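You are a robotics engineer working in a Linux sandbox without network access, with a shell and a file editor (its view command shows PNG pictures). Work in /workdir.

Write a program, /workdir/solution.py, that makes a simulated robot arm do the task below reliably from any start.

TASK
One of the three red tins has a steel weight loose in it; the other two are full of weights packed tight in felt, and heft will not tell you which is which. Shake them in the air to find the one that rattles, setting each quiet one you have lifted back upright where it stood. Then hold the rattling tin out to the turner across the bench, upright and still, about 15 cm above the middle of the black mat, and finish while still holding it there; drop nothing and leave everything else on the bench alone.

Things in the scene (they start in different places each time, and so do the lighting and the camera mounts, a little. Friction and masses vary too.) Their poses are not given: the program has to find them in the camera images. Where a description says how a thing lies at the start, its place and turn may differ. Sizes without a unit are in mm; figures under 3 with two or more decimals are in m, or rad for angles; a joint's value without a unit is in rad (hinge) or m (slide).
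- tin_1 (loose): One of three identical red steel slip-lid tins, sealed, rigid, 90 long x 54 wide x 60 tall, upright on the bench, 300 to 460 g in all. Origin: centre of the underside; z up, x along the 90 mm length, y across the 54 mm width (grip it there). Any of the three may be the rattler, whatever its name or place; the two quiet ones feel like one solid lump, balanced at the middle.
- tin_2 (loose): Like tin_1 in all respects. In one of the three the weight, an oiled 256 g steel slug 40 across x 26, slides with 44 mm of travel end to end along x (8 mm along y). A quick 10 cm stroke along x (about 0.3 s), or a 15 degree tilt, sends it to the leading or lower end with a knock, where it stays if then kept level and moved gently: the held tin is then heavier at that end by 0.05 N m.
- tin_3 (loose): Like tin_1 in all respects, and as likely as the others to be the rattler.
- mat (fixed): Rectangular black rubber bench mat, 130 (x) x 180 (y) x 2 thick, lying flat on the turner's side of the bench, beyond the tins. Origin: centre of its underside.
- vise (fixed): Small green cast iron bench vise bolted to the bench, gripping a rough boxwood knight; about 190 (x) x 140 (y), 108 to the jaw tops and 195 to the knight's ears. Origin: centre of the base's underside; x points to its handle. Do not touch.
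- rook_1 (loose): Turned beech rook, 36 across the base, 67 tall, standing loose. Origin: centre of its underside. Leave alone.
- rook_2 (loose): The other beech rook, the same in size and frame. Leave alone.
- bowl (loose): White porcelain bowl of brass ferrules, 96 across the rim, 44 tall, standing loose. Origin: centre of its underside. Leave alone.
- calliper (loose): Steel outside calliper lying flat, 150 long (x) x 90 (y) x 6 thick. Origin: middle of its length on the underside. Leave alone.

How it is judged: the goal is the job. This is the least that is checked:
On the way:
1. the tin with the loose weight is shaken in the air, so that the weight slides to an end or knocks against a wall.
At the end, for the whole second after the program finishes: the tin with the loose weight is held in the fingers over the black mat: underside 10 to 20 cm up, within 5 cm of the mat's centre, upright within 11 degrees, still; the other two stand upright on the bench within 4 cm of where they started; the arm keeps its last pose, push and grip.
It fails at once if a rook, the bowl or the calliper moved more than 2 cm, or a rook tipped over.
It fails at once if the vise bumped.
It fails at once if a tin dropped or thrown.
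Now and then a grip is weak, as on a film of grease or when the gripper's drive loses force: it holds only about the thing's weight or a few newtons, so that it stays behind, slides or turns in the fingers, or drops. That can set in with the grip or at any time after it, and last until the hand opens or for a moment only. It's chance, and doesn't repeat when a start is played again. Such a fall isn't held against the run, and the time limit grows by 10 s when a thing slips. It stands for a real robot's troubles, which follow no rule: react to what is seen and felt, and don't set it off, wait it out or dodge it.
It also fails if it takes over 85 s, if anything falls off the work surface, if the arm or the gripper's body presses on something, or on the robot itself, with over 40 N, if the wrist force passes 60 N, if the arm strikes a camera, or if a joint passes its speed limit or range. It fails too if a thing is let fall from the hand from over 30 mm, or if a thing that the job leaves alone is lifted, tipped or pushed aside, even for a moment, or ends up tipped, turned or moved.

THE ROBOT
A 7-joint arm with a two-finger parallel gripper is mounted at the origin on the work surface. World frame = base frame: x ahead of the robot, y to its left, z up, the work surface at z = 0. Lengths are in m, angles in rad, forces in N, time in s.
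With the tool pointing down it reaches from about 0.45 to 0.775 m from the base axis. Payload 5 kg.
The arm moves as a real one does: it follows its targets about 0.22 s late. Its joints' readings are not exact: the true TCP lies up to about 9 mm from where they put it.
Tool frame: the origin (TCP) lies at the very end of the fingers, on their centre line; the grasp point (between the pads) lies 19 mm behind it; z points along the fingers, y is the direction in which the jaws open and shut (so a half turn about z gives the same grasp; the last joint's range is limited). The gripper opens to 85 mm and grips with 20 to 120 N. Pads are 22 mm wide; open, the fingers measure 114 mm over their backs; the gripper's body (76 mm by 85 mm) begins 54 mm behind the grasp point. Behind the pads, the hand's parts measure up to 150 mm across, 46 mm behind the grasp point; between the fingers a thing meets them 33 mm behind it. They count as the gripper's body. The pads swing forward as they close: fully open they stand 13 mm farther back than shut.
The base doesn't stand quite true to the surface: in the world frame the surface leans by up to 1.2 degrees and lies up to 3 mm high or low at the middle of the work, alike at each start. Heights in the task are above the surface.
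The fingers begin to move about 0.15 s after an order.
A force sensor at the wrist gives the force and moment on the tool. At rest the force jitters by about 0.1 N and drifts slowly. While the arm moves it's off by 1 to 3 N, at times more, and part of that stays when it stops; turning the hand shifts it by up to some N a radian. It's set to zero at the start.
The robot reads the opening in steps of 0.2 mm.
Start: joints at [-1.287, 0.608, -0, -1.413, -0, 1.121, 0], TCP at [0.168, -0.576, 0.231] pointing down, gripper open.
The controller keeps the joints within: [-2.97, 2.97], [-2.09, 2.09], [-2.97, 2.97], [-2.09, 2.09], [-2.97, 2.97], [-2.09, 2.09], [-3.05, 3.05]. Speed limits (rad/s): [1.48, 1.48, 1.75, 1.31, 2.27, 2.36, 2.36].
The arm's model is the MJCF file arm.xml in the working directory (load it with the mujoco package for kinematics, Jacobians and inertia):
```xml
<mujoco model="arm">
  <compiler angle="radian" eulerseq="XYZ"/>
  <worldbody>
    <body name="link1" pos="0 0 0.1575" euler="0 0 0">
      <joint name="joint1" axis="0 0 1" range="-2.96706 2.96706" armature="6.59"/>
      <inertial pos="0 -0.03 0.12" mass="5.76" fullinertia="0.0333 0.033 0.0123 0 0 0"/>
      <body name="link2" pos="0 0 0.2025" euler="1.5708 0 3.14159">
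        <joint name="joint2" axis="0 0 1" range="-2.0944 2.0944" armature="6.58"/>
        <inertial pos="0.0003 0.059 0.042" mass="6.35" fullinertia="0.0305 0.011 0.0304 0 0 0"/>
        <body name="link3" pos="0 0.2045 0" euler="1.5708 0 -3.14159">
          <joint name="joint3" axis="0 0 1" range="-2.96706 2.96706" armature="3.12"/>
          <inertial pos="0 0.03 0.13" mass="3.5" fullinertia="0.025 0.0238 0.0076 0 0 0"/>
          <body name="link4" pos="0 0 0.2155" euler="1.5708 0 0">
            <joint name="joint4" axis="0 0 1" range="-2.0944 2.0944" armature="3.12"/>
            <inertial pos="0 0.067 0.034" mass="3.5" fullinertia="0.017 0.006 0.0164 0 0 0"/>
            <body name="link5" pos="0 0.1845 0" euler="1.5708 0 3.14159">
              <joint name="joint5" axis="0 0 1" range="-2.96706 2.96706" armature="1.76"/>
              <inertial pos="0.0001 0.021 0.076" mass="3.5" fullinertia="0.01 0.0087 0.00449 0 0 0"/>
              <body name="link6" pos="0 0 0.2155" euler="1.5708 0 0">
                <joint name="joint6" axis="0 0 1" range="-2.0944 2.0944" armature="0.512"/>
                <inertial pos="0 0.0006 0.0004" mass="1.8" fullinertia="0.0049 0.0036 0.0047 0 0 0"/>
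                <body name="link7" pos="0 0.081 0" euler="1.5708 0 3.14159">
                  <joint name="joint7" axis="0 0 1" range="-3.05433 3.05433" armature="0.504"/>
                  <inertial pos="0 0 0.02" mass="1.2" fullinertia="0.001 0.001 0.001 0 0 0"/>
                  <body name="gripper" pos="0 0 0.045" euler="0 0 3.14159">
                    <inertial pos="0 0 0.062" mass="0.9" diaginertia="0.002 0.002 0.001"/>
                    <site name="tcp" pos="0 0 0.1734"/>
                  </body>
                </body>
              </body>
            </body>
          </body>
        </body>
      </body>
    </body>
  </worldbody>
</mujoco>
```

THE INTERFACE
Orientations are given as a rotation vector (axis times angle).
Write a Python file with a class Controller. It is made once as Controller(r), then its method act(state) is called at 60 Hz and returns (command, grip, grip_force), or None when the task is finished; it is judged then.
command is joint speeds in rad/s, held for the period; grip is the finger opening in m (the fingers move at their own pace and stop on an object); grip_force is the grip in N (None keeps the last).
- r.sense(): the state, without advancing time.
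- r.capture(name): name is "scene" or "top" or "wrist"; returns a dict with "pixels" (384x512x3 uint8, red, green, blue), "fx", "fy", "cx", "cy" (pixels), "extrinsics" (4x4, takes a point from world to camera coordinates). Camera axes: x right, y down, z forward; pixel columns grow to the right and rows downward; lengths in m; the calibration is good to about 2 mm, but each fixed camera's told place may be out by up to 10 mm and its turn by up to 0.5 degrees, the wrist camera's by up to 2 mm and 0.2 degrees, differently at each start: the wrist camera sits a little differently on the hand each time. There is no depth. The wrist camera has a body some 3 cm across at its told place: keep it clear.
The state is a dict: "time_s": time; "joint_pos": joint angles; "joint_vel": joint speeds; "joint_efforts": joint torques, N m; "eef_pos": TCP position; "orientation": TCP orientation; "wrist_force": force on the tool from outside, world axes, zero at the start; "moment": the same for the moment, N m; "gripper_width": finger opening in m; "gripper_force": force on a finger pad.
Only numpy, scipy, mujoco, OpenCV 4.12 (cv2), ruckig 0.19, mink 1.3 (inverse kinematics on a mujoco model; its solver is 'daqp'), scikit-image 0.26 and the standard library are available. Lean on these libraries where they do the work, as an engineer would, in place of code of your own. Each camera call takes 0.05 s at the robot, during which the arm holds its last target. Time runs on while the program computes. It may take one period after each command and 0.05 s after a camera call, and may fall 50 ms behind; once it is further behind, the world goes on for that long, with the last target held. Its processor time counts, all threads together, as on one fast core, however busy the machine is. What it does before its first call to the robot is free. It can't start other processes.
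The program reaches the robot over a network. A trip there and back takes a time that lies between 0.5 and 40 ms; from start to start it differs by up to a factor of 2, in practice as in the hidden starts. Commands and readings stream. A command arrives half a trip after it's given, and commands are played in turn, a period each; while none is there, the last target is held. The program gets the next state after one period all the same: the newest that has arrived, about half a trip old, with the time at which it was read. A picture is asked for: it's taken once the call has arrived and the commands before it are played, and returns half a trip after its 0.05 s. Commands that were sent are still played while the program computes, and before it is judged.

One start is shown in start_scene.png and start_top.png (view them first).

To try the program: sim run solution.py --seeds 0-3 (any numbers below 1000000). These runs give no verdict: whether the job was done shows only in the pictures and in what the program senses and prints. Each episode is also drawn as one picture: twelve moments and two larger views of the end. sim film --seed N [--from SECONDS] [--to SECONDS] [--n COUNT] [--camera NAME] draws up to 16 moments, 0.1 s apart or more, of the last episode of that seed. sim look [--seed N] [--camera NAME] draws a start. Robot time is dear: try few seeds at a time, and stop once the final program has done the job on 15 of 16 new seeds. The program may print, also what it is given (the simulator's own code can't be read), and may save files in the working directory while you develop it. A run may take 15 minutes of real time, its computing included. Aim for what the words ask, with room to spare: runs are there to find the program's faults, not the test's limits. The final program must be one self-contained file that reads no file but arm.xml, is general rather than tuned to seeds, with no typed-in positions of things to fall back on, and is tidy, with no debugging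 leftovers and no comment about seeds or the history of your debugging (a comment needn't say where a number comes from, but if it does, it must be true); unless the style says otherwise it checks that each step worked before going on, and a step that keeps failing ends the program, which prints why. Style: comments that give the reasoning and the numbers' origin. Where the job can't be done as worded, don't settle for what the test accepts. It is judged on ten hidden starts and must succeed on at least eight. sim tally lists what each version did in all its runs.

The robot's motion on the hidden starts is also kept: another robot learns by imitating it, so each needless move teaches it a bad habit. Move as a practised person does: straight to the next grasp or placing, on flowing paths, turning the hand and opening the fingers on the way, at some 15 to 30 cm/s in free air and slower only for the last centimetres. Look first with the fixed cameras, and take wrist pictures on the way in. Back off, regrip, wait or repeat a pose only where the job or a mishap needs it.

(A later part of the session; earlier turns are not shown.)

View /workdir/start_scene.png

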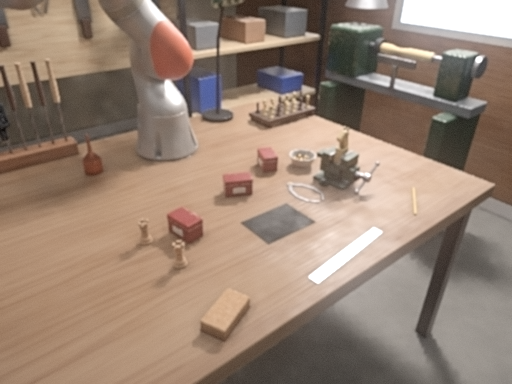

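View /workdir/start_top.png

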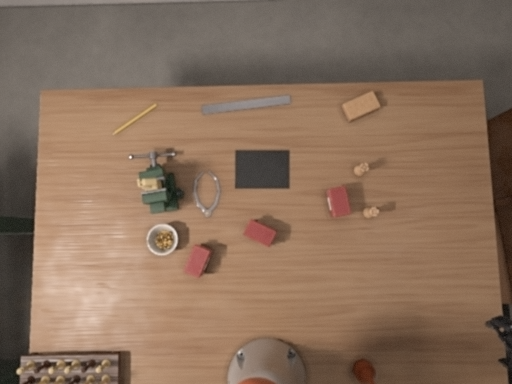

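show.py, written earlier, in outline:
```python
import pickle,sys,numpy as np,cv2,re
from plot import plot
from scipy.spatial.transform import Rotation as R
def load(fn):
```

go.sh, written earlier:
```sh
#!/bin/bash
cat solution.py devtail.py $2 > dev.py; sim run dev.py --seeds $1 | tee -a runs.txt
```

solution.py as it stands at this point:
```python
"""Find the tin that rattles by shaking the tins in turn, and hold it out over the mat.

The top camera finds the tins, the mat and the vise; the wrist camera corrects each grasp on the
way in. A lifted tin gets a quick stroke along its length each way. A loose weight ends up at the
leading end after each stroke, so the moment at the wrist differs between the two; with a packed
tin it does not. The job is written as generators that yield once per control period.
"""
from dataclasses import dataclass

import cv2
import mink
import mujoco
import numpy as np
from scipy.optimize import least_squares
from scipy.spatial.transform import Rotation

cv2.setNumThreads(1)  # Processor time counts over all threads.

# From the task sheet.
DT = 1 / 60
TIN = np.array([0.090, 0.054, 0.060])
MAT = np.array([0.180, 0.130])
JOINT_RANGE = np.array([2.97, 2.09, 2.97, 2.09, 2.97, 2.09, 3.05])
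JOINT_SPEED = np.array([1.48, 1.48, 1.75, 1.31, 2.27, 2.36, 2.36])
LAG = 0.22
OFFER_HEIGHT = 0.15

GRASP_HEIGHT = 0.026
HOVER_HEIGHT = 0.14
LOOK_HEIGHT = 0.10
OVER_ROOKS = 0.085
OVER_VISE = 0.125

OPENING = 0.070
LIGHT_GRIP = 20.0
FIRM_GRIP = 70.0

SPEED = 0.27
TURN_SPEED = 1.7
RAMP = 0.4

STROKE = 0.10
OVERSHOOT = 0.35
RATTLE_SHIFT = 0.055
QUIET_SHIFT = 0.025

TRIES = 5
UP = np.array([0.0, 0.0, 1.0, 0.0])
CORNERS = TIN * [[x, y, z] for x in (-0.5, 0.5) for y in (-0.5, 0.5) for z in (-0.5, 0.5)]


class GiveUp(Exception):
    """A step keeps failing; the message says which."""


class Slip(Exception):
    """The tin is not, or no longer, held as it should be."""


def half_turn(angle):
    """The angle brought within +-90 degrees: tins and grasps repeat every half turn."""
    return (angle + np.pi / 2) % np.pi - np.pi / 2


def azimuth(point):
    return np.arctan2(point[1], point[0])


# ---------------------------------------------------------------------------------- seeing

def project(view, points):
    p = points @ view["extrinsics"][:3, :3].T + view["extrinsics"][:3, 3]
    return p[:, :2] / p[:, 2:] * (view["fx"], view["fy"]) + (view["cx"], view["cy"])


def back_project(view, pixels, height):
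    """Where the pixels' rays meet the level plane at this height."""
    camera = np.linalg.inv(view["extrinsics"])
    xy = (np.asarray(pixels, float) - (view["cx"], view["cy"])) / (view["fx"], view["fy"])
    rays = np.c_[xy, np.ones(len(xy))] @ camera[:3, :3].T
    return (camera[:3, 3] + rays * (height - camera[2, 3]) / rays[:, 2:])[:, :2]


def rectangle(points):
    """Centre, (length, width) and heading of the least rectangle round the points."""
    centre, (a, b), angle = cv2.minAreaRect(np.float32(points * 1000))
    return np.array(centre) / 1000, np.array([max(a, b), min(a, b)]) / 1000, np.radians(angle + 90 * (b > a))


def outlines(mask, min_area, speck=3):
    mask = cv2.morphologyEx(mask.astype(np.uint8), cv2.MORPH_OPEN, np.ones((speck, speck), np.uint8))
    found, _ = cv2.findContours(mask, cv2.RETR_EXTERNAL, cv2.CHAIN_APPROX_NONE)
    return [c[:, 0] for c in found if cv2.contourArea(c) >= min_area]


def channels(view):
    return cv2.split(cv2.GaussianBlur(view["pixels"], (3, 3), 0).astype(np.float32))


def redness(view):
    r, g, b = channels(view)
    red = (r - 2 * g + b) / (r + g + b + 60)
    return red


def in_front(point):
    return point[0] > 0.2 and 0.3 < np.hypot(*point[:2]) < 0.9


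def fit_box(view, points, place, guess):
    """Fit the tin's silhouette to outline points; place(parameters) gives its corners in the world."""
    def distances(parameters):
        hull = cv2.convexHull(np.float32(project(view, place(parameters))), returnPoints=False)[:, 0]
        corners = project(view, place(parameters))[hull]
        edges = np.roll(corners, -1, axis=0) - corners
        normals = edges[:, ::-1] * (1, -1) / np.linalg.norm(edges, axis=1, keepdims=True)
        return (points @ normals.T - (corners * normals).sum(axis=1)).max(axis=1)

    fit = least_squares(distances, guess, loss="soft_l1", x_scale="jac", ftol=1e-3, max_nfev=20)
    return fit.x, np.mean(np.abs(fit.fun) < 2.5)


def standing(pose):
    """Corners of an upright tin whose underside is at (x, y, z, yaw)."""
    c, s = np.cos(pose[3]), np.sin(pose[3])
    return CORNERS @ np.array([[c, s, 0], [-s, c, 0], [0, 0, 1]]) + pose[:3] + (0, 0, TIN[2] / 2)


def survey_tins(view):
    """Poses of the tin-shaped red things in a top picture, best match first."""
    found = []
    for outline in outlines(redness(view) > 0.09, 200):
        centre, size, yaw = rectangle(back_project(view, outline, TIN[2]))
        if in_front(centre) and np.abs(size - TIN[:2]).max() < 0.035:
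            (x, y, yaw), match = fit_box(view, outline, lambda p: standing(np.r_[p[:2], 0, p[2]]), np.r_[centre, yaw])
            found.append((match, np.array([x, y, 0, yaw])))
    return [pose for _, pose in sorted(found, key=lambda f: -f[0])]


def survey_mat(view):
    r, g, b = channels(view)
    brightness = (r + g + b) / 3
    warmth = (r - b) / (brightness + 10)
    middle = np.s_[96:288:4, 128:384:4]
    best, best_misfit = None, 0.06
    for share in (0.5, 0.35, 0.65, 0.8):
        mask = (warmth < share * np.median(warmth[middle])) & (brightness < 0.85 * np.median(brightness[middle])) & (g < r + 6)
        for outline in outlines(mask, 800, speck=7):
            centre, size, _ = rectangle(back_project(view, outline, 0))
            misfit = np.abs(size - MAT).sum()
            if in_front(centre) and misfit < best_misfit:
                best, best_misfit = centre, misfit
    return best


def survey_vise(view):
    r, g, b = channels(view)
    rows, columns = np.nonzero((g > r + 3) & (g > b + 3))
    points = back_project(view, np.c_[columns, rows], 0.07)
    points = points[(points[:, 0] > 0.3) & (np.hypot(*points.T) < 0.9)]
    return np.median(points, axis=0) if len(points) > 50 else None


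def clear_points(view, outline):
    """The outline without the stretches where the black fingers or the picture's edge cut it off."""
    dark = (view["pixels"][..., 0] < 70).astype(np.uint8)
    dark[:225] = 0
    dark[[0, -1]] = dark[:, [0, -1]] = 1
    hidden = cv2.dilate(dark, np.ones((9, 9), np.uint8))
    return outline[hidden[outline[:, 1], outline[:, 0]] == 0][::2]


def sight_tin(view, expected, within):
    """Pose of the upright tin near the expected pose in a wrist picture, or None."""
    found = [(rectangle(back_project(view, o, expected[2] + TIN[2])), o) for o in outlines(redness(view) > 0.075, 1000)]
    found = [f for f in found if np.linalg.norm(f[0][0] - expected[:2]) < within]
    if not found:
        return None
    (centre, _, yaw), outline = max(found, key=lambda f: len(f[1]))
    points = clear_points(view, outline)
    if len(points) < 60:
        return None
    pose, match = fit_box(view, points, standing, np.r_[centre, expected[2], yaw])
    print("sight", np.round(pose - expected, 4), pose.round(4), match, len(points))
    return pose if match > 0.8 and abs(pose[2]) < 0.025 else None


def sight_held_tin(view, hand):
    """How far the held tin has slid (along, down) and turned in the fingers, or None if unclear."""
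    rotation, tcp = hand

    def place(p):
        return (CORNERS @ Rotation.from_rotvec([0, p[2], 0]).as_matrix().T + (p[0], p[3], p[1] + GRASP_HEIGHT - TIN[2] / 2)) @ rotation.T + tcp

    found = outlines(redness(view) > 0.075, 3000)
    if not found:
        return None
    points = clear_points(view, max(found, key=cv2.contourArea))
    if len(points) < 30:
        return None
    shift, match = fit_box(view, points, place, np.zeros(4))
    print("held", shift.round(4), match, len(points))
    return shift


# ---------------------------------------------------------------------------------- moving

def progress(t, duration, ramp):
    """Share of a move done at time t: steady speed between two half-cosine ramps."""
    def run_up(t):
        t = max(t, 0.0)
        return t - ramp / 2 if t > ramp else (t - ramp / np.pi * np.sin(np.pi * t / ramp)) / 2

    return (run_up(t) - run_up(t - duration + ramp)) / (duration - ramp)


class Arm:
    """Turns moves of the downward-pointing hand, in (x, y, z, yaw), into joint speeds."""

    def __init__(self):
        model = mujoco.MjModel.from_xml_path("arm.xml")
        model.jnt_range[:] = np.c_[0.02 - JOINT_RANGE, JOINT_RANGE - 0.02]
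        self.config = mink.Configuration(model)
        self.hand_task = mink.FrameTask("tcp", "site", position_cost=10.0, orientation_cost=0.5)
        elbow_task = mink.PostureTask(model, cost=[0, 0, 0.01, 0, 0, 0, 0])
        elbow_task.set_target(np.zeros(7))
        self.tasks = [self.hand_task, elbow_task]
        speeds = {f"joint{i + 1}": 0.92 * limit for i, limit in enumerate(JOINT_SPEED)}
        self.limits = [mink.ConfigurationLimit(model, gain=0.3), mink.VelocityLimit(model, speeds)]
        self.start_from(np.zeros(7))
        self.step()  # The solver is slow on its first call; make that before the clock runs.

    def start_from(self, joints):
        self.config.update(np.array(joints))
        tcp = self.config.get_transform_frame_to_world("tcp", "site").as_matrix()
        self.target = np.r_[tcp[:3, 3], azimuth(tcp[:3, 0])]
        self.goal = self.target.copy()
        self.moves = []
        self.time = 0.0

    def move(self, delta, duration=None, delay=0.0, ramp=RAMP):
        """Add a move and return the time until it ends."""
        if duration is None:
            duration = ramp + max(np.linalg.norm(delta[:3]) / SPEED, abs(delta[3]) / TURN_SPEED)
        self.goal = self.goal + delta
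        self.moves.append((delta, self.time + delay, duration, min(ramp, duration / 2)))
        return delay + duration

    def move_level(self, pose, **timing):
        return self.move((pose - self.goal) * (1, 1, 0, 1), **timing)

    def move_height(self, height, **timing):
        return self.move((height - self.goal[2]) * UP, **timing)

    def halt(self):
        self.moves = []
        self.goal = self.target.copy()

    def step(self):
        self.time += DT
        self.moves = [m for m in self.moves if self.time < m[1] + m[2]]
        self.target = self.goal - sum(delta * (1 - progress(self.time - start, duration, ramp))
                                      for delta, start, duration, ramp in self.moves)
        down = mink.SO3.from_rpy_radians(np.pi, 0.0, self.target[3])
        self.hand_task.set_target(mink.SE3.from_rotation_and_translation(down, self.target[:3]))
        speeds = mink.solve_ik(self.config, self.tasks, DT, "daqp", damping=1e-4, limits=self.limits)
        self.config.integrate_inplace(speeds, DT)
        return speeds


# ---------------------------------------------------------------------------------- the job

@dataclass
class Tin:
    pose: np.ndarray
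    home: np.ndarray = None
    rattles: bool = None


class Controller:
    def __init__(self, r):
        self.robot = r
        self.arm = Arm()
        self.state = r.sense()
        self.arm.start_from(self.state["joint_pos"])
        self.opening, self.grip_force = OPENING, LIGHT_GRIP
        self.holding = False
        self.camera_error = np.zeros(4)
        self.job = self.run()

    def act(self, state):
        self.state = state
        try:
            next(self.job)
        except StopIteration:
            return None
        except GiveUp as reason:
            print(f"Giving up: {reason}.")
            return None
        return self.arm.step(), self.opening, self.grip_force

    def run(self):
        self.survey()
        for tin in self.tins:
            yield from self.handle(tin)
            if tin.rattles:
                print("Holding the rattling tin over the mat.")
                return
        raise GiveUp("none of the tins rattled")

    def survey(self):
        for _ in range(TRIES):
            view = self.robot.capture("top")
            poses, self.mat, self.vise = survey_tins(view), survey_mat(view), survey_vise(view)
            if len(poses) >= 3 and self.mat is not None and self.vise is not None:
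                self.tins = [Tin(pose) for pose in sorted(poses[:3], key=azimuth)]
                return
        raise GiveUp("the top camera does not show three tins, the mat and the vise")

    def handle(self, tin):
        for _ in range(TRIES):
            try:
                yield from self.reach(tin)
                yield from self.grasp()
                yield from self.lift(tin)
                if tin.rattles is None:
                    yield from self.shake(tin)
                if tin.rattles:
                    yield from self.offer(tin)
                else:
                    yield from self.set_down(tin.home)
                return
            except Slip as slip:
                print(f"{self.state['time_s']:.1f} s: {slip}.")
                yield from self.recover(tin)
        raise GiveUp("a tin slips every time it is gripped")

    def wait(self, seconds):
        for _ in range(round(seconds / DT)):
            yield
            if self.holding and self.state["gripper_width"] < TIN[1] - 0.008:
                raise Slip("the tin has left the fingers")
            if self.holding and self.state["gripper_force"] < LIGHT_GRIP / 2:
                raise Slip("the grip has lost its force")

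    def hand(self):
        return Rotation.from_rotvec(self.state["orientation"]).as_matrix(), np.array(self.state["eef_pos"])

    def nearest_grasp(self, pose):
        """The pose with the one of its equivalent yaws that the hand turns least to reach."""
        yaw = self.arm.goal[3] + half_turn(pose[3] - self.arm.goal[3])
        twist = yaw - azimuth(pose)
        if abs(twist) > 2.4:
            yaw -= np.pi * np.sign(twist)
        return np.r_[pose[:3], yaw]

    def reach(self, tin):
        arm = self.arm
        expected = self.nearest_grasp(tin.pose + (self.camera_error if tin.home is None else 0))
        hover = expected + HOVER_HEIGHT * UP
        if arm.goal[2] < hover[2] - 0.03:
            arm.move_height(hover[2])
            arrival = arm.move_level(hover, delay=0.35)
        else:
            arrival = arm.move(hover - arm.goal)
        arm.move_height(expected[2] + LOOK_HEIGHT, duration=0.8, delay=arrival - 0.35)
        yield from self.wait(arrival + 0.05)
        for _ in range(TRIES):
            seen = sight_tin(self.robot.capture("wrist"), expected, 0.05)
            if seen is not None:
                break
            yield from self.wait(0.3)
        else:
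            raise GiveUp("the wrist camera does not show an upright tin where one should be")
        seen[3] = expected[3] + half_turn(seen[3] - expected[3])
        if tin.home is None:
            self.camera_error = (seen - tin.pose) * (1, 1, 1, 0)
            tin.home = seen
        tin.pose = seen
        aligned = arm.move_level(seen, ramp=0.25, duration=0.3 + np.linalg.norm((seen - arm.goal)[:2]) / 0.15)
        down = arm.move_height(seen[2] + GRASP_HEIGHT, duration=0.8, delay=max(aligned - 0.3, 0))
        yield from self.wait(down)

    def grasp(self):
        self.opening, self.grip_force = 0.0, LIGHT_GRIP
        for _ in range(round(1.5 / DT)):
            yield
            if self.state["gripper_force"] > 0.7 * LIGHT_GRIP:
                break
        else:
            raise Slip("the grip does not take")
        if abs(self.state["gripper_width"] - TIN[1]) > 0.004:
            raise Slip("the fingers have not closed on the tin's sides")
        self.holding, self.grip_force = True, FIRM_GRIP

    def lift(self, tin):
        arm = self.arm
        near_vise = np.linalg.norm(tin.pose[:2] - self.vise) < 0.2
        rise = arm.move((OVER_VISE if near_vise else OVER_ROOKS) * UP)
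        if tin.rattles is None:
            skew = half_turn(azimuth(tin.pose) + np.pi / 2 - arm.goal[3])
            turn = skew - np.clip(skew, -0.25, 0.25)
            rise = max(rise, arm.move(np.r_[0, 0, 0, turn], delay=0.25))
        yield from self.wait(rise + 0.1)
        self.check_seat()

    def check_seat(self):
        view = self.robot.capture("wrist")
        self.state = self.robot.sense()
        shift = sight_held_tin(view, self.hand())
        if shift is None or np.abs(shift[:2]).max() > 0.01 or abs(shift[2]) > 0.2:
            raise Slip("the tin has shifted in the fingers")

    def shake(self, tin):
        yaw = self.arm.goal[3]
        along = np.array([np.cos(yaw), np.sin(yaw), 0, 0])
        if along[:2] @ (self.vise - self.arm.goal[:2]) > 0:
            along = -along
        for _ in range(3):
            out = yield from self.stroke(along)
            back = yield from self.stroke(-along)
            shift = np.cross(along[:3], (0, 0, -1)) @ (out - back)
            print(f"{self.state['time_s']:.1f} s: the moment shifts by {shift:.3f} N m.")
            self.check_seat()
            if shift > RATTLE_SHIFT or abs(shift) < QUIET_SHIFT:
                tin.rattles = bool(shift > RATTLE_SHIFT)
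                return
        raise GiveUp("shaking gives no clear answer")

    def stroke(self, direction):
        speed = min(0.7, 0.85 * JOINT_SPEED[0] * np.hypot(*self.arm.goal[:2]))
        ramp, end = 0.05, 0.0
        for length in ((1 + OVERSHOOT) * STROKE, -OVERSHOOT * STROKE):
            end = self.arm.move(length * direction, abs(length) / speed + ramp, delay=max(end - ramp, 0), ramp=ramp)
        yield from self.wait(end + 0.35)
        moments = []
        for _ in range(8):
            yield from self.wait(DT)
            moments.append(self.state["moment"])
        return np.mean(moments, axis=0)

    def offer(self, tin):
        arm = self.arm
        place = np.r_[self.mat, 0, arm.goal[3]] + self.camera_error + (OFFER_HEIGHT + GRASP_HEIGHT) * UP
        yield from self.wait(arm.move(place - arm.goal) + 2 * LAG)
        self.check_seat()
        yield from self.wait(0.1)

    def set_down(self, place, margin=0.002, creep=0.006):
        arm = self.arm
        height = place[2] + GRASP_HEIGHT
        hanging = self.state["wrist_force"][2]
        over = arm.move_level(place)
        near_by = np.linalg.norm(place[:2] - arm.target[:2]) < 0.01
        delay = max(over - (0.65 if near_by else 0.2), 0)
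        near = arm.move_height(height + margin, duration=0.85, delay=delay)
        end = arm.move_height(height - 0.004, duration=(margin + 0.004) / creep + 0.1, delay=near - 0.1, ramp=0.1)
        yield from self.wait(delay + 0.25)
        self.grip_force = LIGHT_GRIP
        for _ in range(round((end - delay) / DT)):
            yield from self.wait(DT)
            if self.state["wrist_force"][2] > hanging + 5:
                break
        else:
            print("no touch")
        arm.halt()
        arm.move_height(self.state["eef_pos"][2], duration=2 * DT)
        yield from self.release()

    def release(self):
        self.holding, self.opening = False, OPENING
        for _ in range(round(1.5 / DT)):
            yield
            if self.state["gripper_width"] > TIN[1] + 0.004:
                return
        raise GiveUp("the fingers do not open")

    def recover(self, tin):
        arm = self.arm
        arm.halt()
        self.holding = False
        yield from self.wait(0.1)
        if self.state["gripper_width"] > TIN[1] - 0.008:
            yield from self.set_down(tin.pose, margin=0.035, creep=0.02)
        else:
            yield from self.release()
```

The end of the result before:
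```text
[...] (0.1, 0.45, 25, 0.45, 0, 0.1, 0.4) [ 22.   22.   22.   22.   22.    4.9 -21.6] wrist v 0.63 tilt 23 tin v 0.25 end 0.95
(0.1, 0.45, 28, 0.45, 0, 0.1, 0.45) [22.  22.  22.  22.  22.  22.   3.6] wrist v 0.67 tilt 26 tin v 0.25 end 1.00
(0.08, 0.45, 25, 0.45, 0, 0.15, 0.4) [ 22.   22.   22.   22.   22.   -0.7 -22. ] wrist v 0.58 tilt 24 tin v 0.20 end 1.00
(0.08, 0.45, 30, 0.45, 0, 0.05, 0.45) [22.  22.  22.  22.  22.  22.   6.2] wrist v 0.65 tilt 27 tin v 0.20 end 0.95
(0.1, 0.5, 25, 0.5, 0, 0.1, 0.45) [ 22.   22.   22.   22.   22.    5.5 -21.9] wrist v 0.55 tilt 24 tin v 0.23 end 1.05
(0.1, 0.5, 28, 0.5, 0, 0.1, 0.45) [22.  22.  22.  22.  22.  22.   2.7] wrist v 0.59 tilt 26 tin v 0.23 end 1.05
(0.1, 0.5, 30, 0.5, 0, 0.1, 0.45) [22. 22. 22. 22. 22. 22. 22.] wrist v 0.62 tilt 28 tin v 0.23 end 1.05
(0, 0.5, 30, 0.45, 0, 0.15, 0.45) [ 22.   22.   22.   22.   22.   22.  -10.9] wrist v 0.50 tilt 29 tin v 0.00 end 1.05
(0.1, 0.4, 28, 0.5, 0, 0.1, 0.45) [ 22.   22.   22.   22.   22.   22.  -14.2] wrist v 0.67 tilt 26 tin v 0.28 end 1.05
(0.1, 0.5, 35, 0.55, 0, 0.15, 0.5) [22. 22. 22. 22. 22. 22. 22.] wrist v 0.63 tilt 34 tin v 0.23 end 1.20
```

```bash
cd /workdir; python - <<'E'
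s=open('solution.py').read()
def rep(a,b):
    global s
    assert a in s,a
    s=s.replace(a,b)
rep("UP = np.array([0.0, 0.0, 1.0, 0.0])","UP, YAW, PITCH = np.eye(5)[2:]")
rep("OVERSHOOT = 0.35","DIP = np.radians(27)")
rep("OVER_ROOKS = 0.085\nOVER_VISE = 0.125","OVER_ROOKS = 0.095\nOVER_VISE = 0.135")
rep("np.array([x, y, 0, yaw])","np.array([x, y, 0, yaw, 0])")
rep("    print(\"sight\", np.round(pose - expected, 4)","    pose = np.r_[pose, 0]\n    print(\"sight\", np.round(pose - expected, 4)[:3]")
rep("azimuth(tcp[:3, 0])]","azimuth(tcp[:3, 0]), 0]")
rep("(1, 1, 0, 1)","(1, 1, 0, 1, 1)")
rep("from_rpy_radians(np.pi, 0.0,","from_rpy_radians(np.pi, self.target[4],")
rep("self.camera_error = np.zeros(4)","self.camera_error = np.zeros(5)")
rep("np.r_[pose[:3], yaw]","np.r_[pose[:3], yaw, 0]")
rep("(1, 1, 1, 0)","(1, 1, 1, 0, 0)")
rep("np.r_[0, 0, 0, turn]","turn * YAW")
rep("np.sin(yaw), 0, 0])","np.sin(yaw), 0, 0, 0])")
rep("arm.goal[3]] + self.camera_error","arm.goal[3], 0] + self.camera_error")
rep("        yield from self.wait(down)\n","        yield from self.wait(down + 0.2)\n")
rep("self.holding, self.grip_force = True, FIRM_GRIP","self.holding = True")
a=s.index("        speed = min(0.7"); b=s.index("        moments = []")
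s=s[:a]+'''        yaw = self.arm.goal[3]
        dip = DIP * PITCH * (direction[:2] @ (np.cos(yaw), np.sin(yaw)))
        self.arm.move(STROKE * direction + dip, 0.45, ramp=0.08)
        yield from self.wait(self.arm.move(-dip, 0.42, delay=0.55, ramp=0.15) + 0.35)
'''+s[b:]
rep("margin=0.002, creep=0.006","margin=0.005, creep=0.006")
rep("import cv2\n","import cv2\n")
open('solution.py','w').write(s)
E
cat > exp.py <<'E'
np.set_printoptions(precision=4,suppress=True)
_B2=Controller
class Controller(_B2):
    def release(s):
        yield from s.wait(0.3)
        s.arm.move(-0.003*UP,1.2,ramp=0.1)
        for _ in range(80):
            yield
            if np.linalg.norm(s.state['wrist_force'])>45: break
        s.arm.halt(); s.arm.move(0.0005*UP,0.05)
        yield from super().release()
E
./go.sh 0-1 exp.py; python show.py 0; python show.py 1 0 99 m1.png
```

View /workdir/m.png

View /workdir/m1.png

```text
seed 0: ran (11.15 s)
  peaks (forces smoothed over 0.04 s; joint_speed as a share of its limit): {'wrist_N': 12.42, 'joint_speed': 0.87}
  printed:
    LOG data/run_226492168_150.pkl
    sight [-0.0012 -0.0036 -0.0047] [ 0.4425 -0.2646 -0.0047  2.1386  0.    ] 0.9880952380952381 168
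    held [-0.0027 -0.0011 -0.1117  0.0002] 0.9594594594594594 148
    7.7 s: the moment shifts by 0.097 N m.
    held [-0.0034 -0.0005 -0.0985  0.0009] 0.9019607843137255 153
    held [-0.0018  0.0016 -0.0062  0.0008] 0.7756410256410257 156
    Holding the rattling tin over the mat.
seed 1: ran (27.82 s)
  peaks (forces smoothed over 0.04 s; joint_speed as a share of its limit): {'wrist_N': 59.69, 'joint_speed': 0.85}
  printed:
    LOG data/run_226492195_152.pkl
    sight [ 0.0121 -0.0147  0.0012] [ 0.5867 -0.268   0.0012  3.0091  0.    ] 1.0 176
    held [-0.0025  0.0047  0.0387 -0.0003] 0.8376623376623377 154
    8.2 s: the moment shifts by -0.018 N m.
    held [-0.0023  0.0042  0.0295 -0.0009] 0.8543046357615894 151
    sight [-0.0017  0.0015  0.0004] [0.5529 0.0475 0.0016 0.4457 0.    ] 0.953757225433526 173
    15.2 s: the grip has lost its force.
    sight [0.0001 0.0013 0.0009] [0.553  0.0488 0.0025 0.4363 0.    ] 0.9890710382513661 183
    held [-0.0018  0.0022 -0.0064 -0.0003] 0.9379310344827586 145
    25.0 s: the moment shifts by 0.098 N m.
    held [-0.0016  0.0022 -0.0038 -0.0009] 0.891156462585034 147
    held [-0.0013  0.0044  0.0407 -0.0014] 0.9037037037037037 135
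    Holding the rattling tin over the mat.
seed 0 drawn, picture: /workdir/pics/film_20_0.png
seed 1 drawn, picture: /workdir/pics/film_20_1.png
2 run
```

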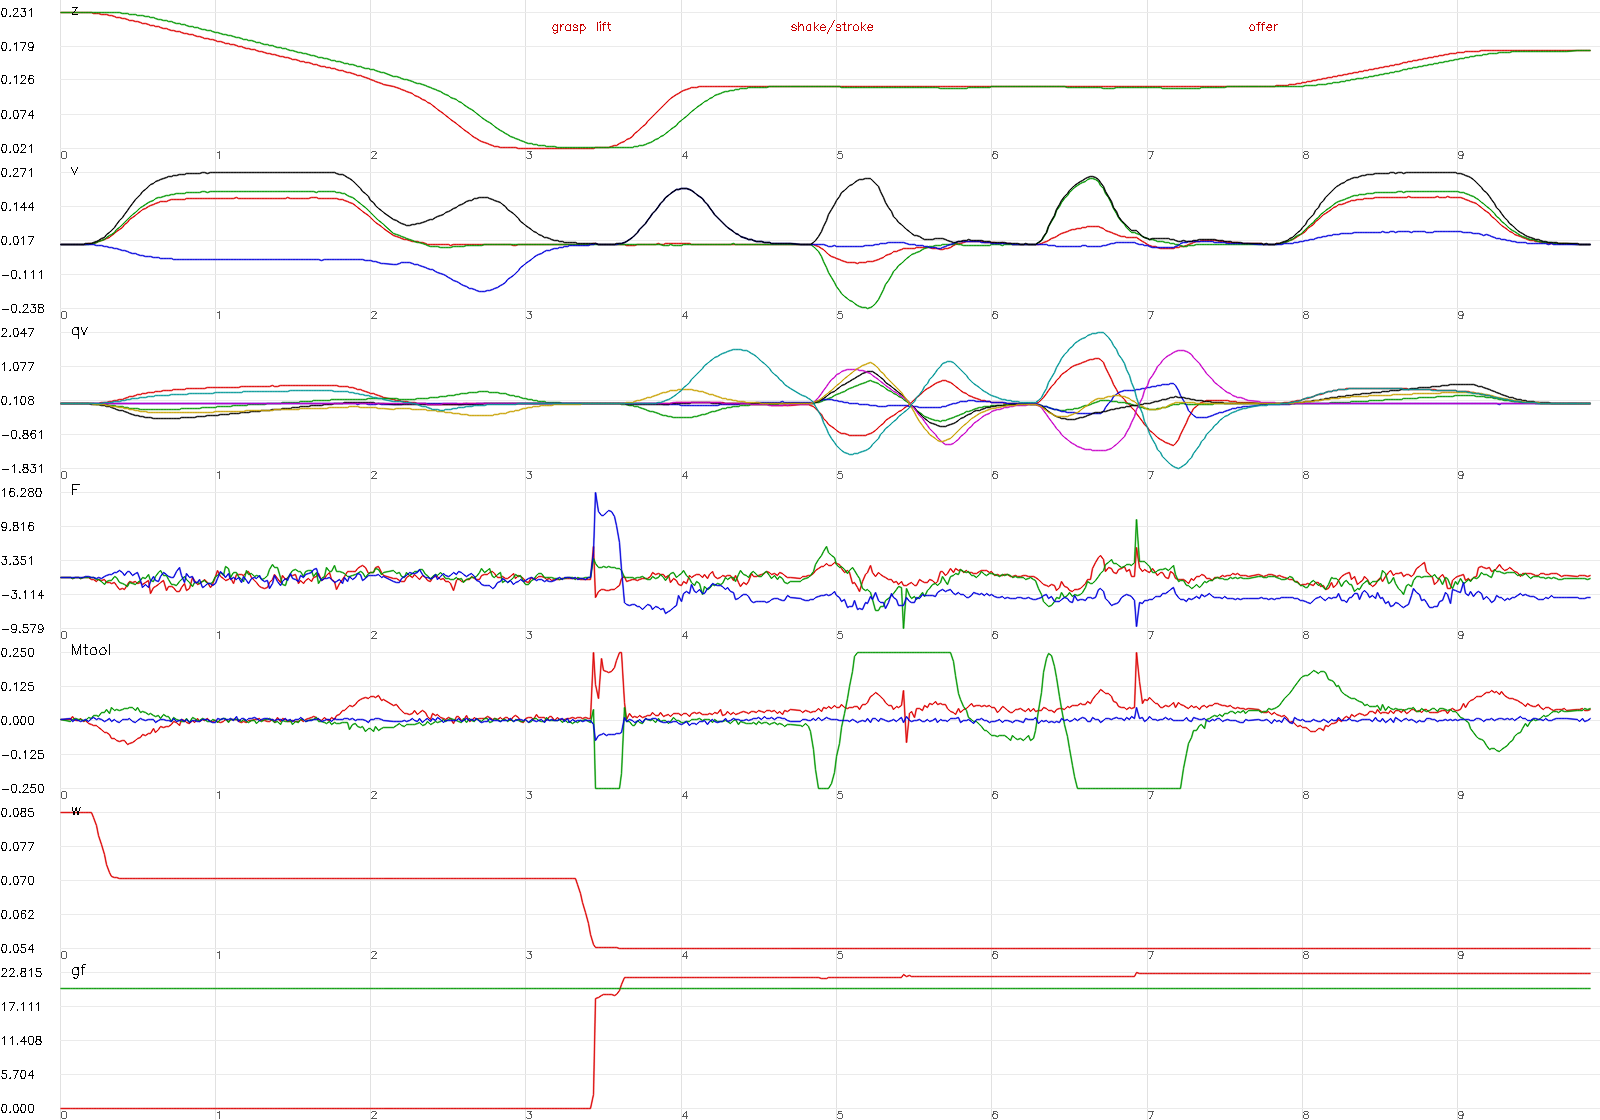

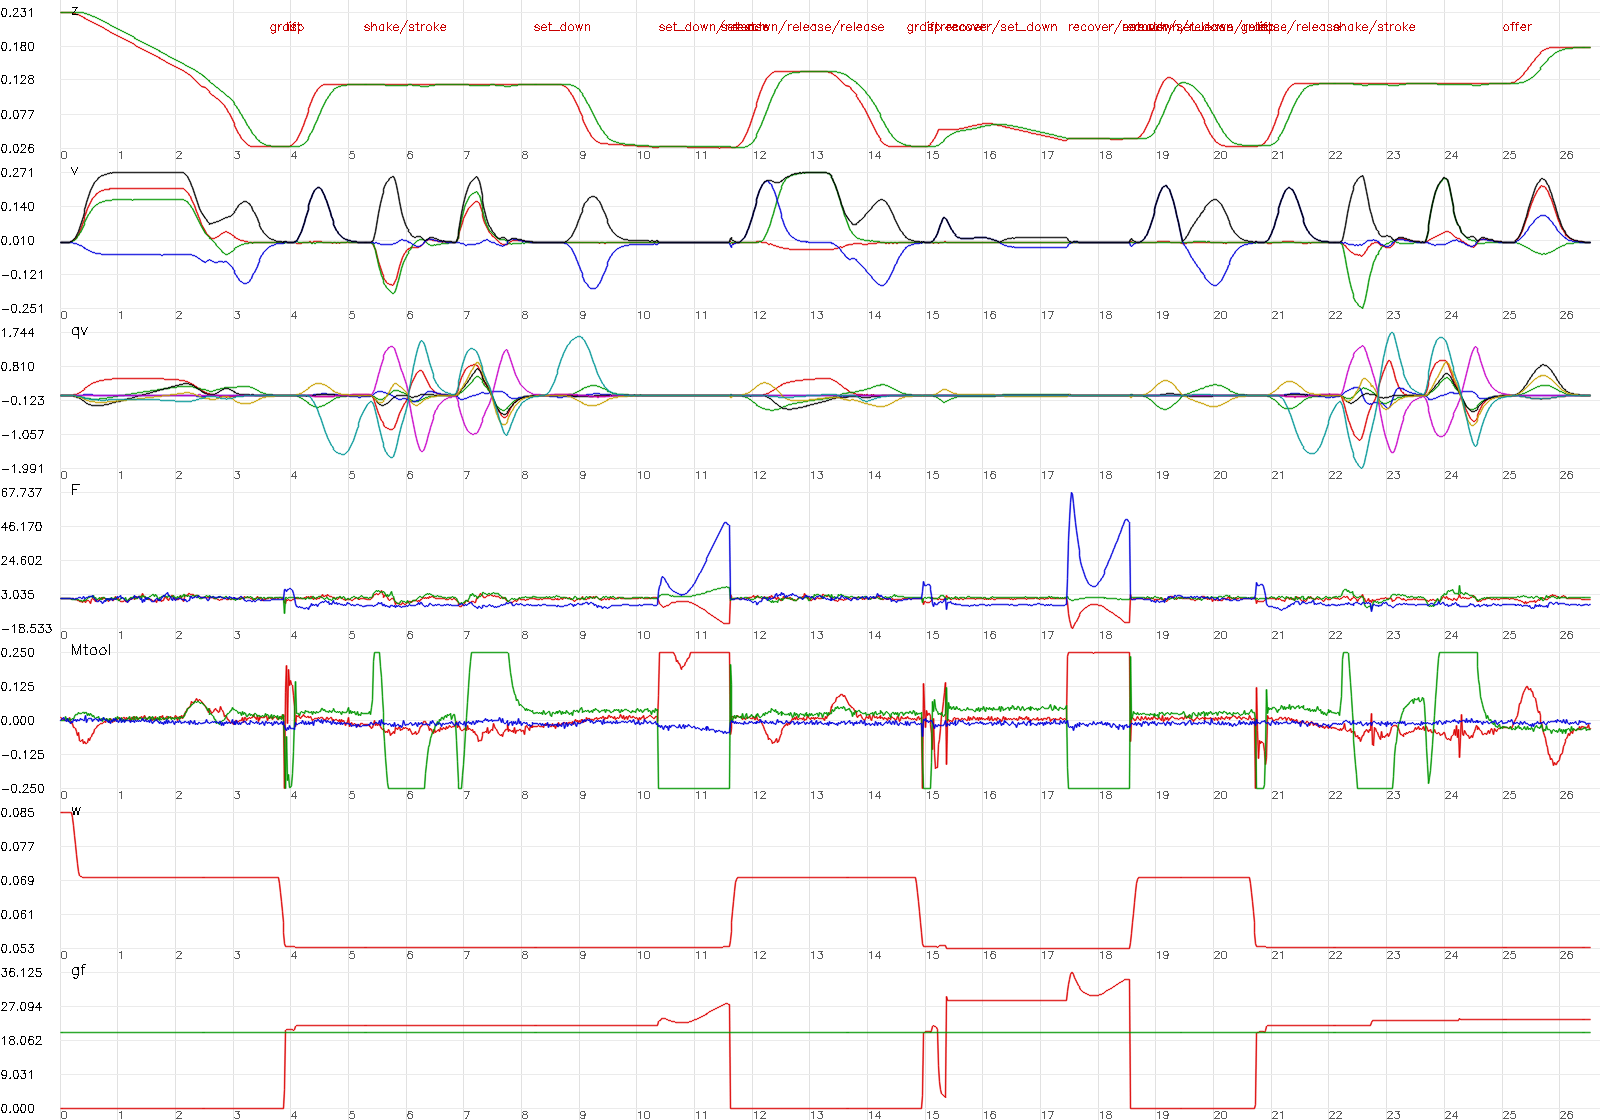

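```bash
cd /workdir; cat > z.py <<'E'
from show import *
import glob
from solution import *
ims=[]
for f in sorted(glob.glob('data/run_*')):
    P=[p for p in load(f)[1] if p[3]=='check_seat']
    for p in P[::3]:
        v=p[1];ims.append(np.vstack([v['pixels'][140:345,210:410,::-1],cv2.cvtColor(np.clip(redness(v)[140:345,210:410]*1000+50,0,255).astype('u1'),8)]))
ims=ims[:8]
cv2.imwrite('m.png',cv2.resize(np.vstack([np.hstack(ims[:4]),np.hstack(ims[4:8])]),None,fx=2,fy=2,interpolation=cv2.INTER_CUBIC))
E
python z.py
```

View /workdir/m.png

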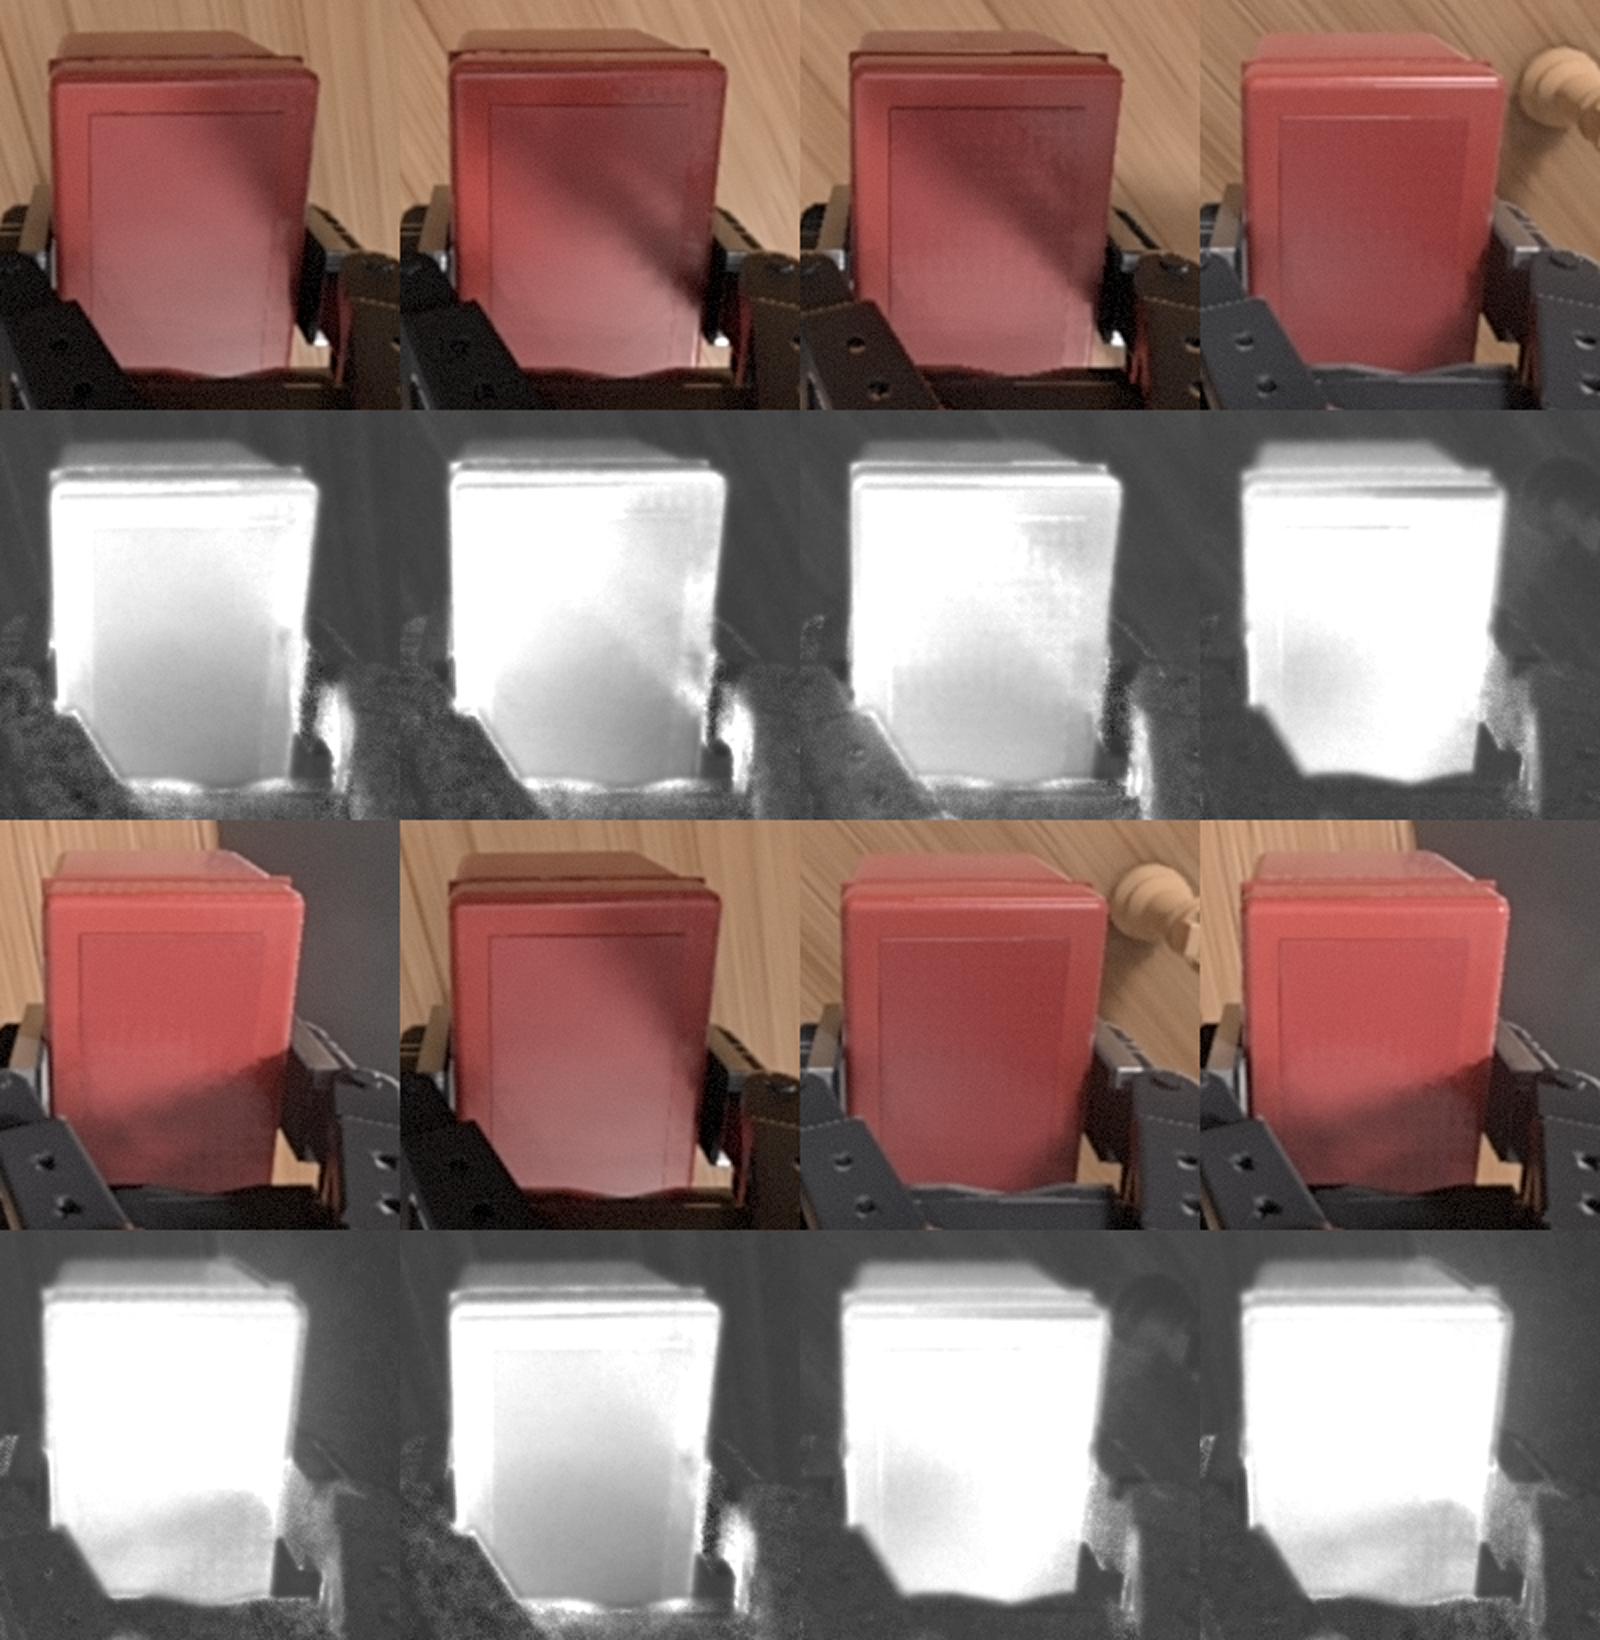

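```bash
cd /workdir; cat > z2.py <<'E'
from show import *
import glob,time
from solution import *
np.set_printoptions(precision=1,suppress=True,linewidth=200)
U=CORNERS/TIN
def sd(view,pts,c):
    uv=project(view,c);h=uv[cv2.convexHull(np.float32(uv),returnPoints=False)[:,0]]
    e=np.roll(h,-1,0)-h;n=e[:,::-1]*(1,-1)/np.linalg.norm(e,axis=1,keepdims=True)
    return (pts@n.T-(h*n).sum(1)).max(1)
def boxes(d):
    return [U*(.09,.054,d[0])+(0,0,.03-d[3]-d[0]/2),U*(d[1],d[2],.058)+(0,0,-.001)]
def res(v,pts,p,d):
    Rm=Rotation.from_rotvec([0,p[2],0]).as_matrix()@np.diag([1,-1,-1])
    return np.minimum(*[sd(v,pts,b@Rm.T+(p[0],p[3],p[1]-.004)) for b in boxes(d)])
D=[]
P0=pickle.load(open('data/probe.pkl','rb'))[1]
allp=[(0,p[1],p[3]) for p in P0[5:9]]
for k,f in enumerate(sorted(glob.glob('data/run_*'))): allp+=[(k+1,p[1],p[2]) for p in load(f)[1] if p[3]=='check_seat']
s=P0[6][3];T=np.eye(4);T[:3,:3]=R.from_rotvec(s['orientation']).as_matrix();T[:3,3]=s['eef_pos'];E=P0[6][1]['extrinsics']@T
for k,v,s in allp:
    v=dict(v,extrinsics=E);red=redness(v)
    o=max(outlines(red>np.median(red[:225:4,::4])+0.04,3000),key=cv2.contourArea);pts=o[o[:,1]<232][::2]
    D.append((k,v,pts,s['time_s'],np.median(red[:225:4,::4])))
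d0=np.array([.013,.087,.051,.001])
sub=D[::2]
def allres(x): return np.concatenate([np.r_[res(v,pts,x[4+4*i:8+4*i],x[:4]),x[6+4*i]*500] for i,(k,v,pts,t,_) in enumerate(sub)])
r=least_squares(allres,np.r_[d0,np.zeros(4*len(sub))],x_scale='jac',loss='soft_l1',max_nfev=25);d=r.x[:4];print(d*1000,r.fun.std())
for k,v,pts,t,m in D:
    t0=time.time();r=least_squares(lambda p:res(v,pts,p,d),np.zeros(4),x_scale='jac',loss='soft_l1',ftol=1e-3)
    print(k,round(t,1),r.x*(1000,1000,57.3,1000),r.fun.std().round(2),len(pts),round(time.time()-t0,3),round(m,3))
E
python z2.py
```

```text
[18.4 88.  51.  -0.9] 1.2373099580943936
0 6.3 [-2.5  4.8  0.2  0.6] 0.64 123 0.025 0.018
0 7.4 [-2.4  5.   0.1  0.3] 0.63 124 0.025 0.018
0 10.3 [-3.5  5.6 -1.   0.4] 0.73 122 0.025 0.017
0 15.6 [-3.4  5.5 -1.2  0.3] 0.69 121 0.026 0.017
1 4.5 [-0.7  2.6 -0.8  0.6] 0.61 127 0.022 0.018
1 6.2 [-0.6  2.6 -1.   0.6] 0.67 127 0.022 0.018
1 11.5 [ 0.5 -2.4 -4.5  0.8] 0.86 132 0.025 0.018
1 13.2 [ 0.7 -1.7 -3.4  0.8] 0.75 133 0.027 0.018
1 18.3 [-0.9  3.1  1.2  0.8] 0.97 128 0.024 0.016
1 19.9 [-2.3  6.5 -0.2  0.9] 0.82 125 0.028 0.016
2 4.4 [ 0.2  1.  -1.5  0.7] 0.67 131 0.023 0.021
2 6.0 [ 0.2  1.2 -1.5  0.7] 0.69 132 0.022 0.021
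4 5.1 [-0.7  4.5  1.4 -1.1] 0.57 126 0.025 0.02
4 6.7 [-0.6  4.5  1.3 -1.1] 0.66 126 0.024 0.02
4 12.9 [ 0.4  4.9 -0.3 -0.7] 1.0 128 0.031 0.022
4 14.6 [ 0.3  4.7 -0.4 -0.7] 1.05 128 0.023 0.022
4 16.2 [ 0.3  4.5 -0.6 -0.8] 1.02 128 0.025 0.022
4 17.8 [ 0.3  4.6 -0.7 -0.7] 1.02 128 0.036 0.022
5 4.8 [-0.6  1.4 -0.8  0.6] 0.7 128 0.024 0.018
5 7.7 [-1.   1.6 -0.6  0.7] 0.66 128 0.027 0.018
5 9.8 [-0.4  2.3  1.   0.5] 0.88 129 0.025 0.017
6 5.3 [-0.7  3.1  1.8 -1. ] 0.57 127 0.025 0.02
6 8.3 [-0.7  3.   1.6 -1. ] 0.61 126 0.026 0.02
6 22.1 [-0.1  1.9 -0.3 -0.9] 1.08 128 0.019 0.022
6 25.1 [ 0.2  2.2  0.1 -0.8] 0.98 130 0.019 0.022
6 26.4 [-0.   4.6  3.  -1.5] 0.8 128 0.018 0.021
```

```bash
cd /workdir; python - <<'E'
s=open('z2.py').read()
s=s.replace("pts=o[o[:,1]<232][::2]","pts=sharpen(red,o);pts=pts[pts[:,1]<232][::2]")
s=s.replace("D=[]\n","""D=[]
def sharpen(red,o):
    tangent=np.roll(o,-3,0)-np.roll(o,3,0);n=tangent[:,::-1]*(-1,1)/np.maximum(np.linalg.norm(tangent,axis=1,keepdims=True),1)
    st=np.arange(-4,3.01,.5);xy=np.float32(o[:,None]+n[:,None]*st[:,None])
    prof=cv2.remap(red,xy[...,0],xy[...,1],cv2.INTER_LINEAR)
    w=np.clip(-np.diff(prof,axis=1),1e-6,None)**2
    return o+n*(w@(st[:-1]+.25)/w.sum(1))[:,None]
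""")
s=s.replace("loss='soft_l1',ftol","loss='soft_l1',f_scale=.5,ftol")
open('z2.py','w').write(s)
E
python z2.py
```

```text
[17.1 87.2 51.7 -5.7] 1.3962888606879558
0 6.3 [-2.8 11.2 -0.1  0.9] 0.71 124 0.054 0.018
0 7.4 [-2.8 11.5 -0.   0.6] 0.71 125 0.037 0.018
0 10.3 [-3.4 12.  -0.8  0.7] 0.79 122 0.031 0.017
0 15.6 [-3.4 12.  -0.7  0.6] 0.76 122 0.036 0.017
1 4.5 [-0.7  9.6 -0.2  0.9] 0.73 128 0.031 0.018
1 6.2 [-0.6  9.4 -0.4  0.9] 0.79 128 0.04 0.018
1 11.5 [-0.5  2.9 -6.   1.1] 1.34 133 0.045 0.018
1 13.2 [ 0.1  4.2 -3.7  1.1] 1.41 133 0.047 0.018
1 18.3 [-1.1  9.5  0.4  1.2] 0.85 129 0.048 0.016
1 19.9 [-2.7 13.  -1.1  1.3] 0.76 126 0.021 0.016
2 4.4 [ 0.2  7.5 -0.9  0.9] 0.79 131 0.022 0.021
2 6.0 [ 0.3  7.5 -1.   0.9] 0.76 132 0.024 0.021
4 5.1 [-1.  11.4  0.9 -0.9] 0.46 126 0.029 0.02
4 6.7 [-1.  11.4  0.9 -0.9] 0.49 126 0.03 0.02
4 12.9 [ 0.  11.2  0.  -0.6] 0.83 128 0.018 0.022
4 14.6 [-0.  11.1 -0.1 -0.6] 0.86 128 0.02 0.022
4 16.2 [-0.1 11.  -0.1 -0.6] 0.82 129 0.027 0.022
4 17.8 [-0.1 11.  -0.1 -0.6] 0.8 128 0.017 0.022
5 4.8 [-0.5  8.3 -0.3  0.9] 0.72 129 0.016 0.018
5 7.7 [-0.9  8.4 -0.2  1.1] 0.73 128 0.015 0.018
5 9.8 [-0.5  8.6  0.8  0.9] 0.83 129 0.024 0.017
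6 5.3 [-1.   9.7  1.  -0.8] 0.6 127 0.023 0.02
6 8.3 [-1.   9.5  1.  -0.8] 0.58 127 0.032 0.02
6 22.1 [-0.5  8.3 -0.1 -0.8] 0.88 129 0.021 0.022
6 25.1 [-0.2  8.4  0.5 -0.7] 0.8 130 0.022 0.022
6 26.4 [-0.3 11.5  2.6 -1.1] 0.81 128 0.027 0.021
```

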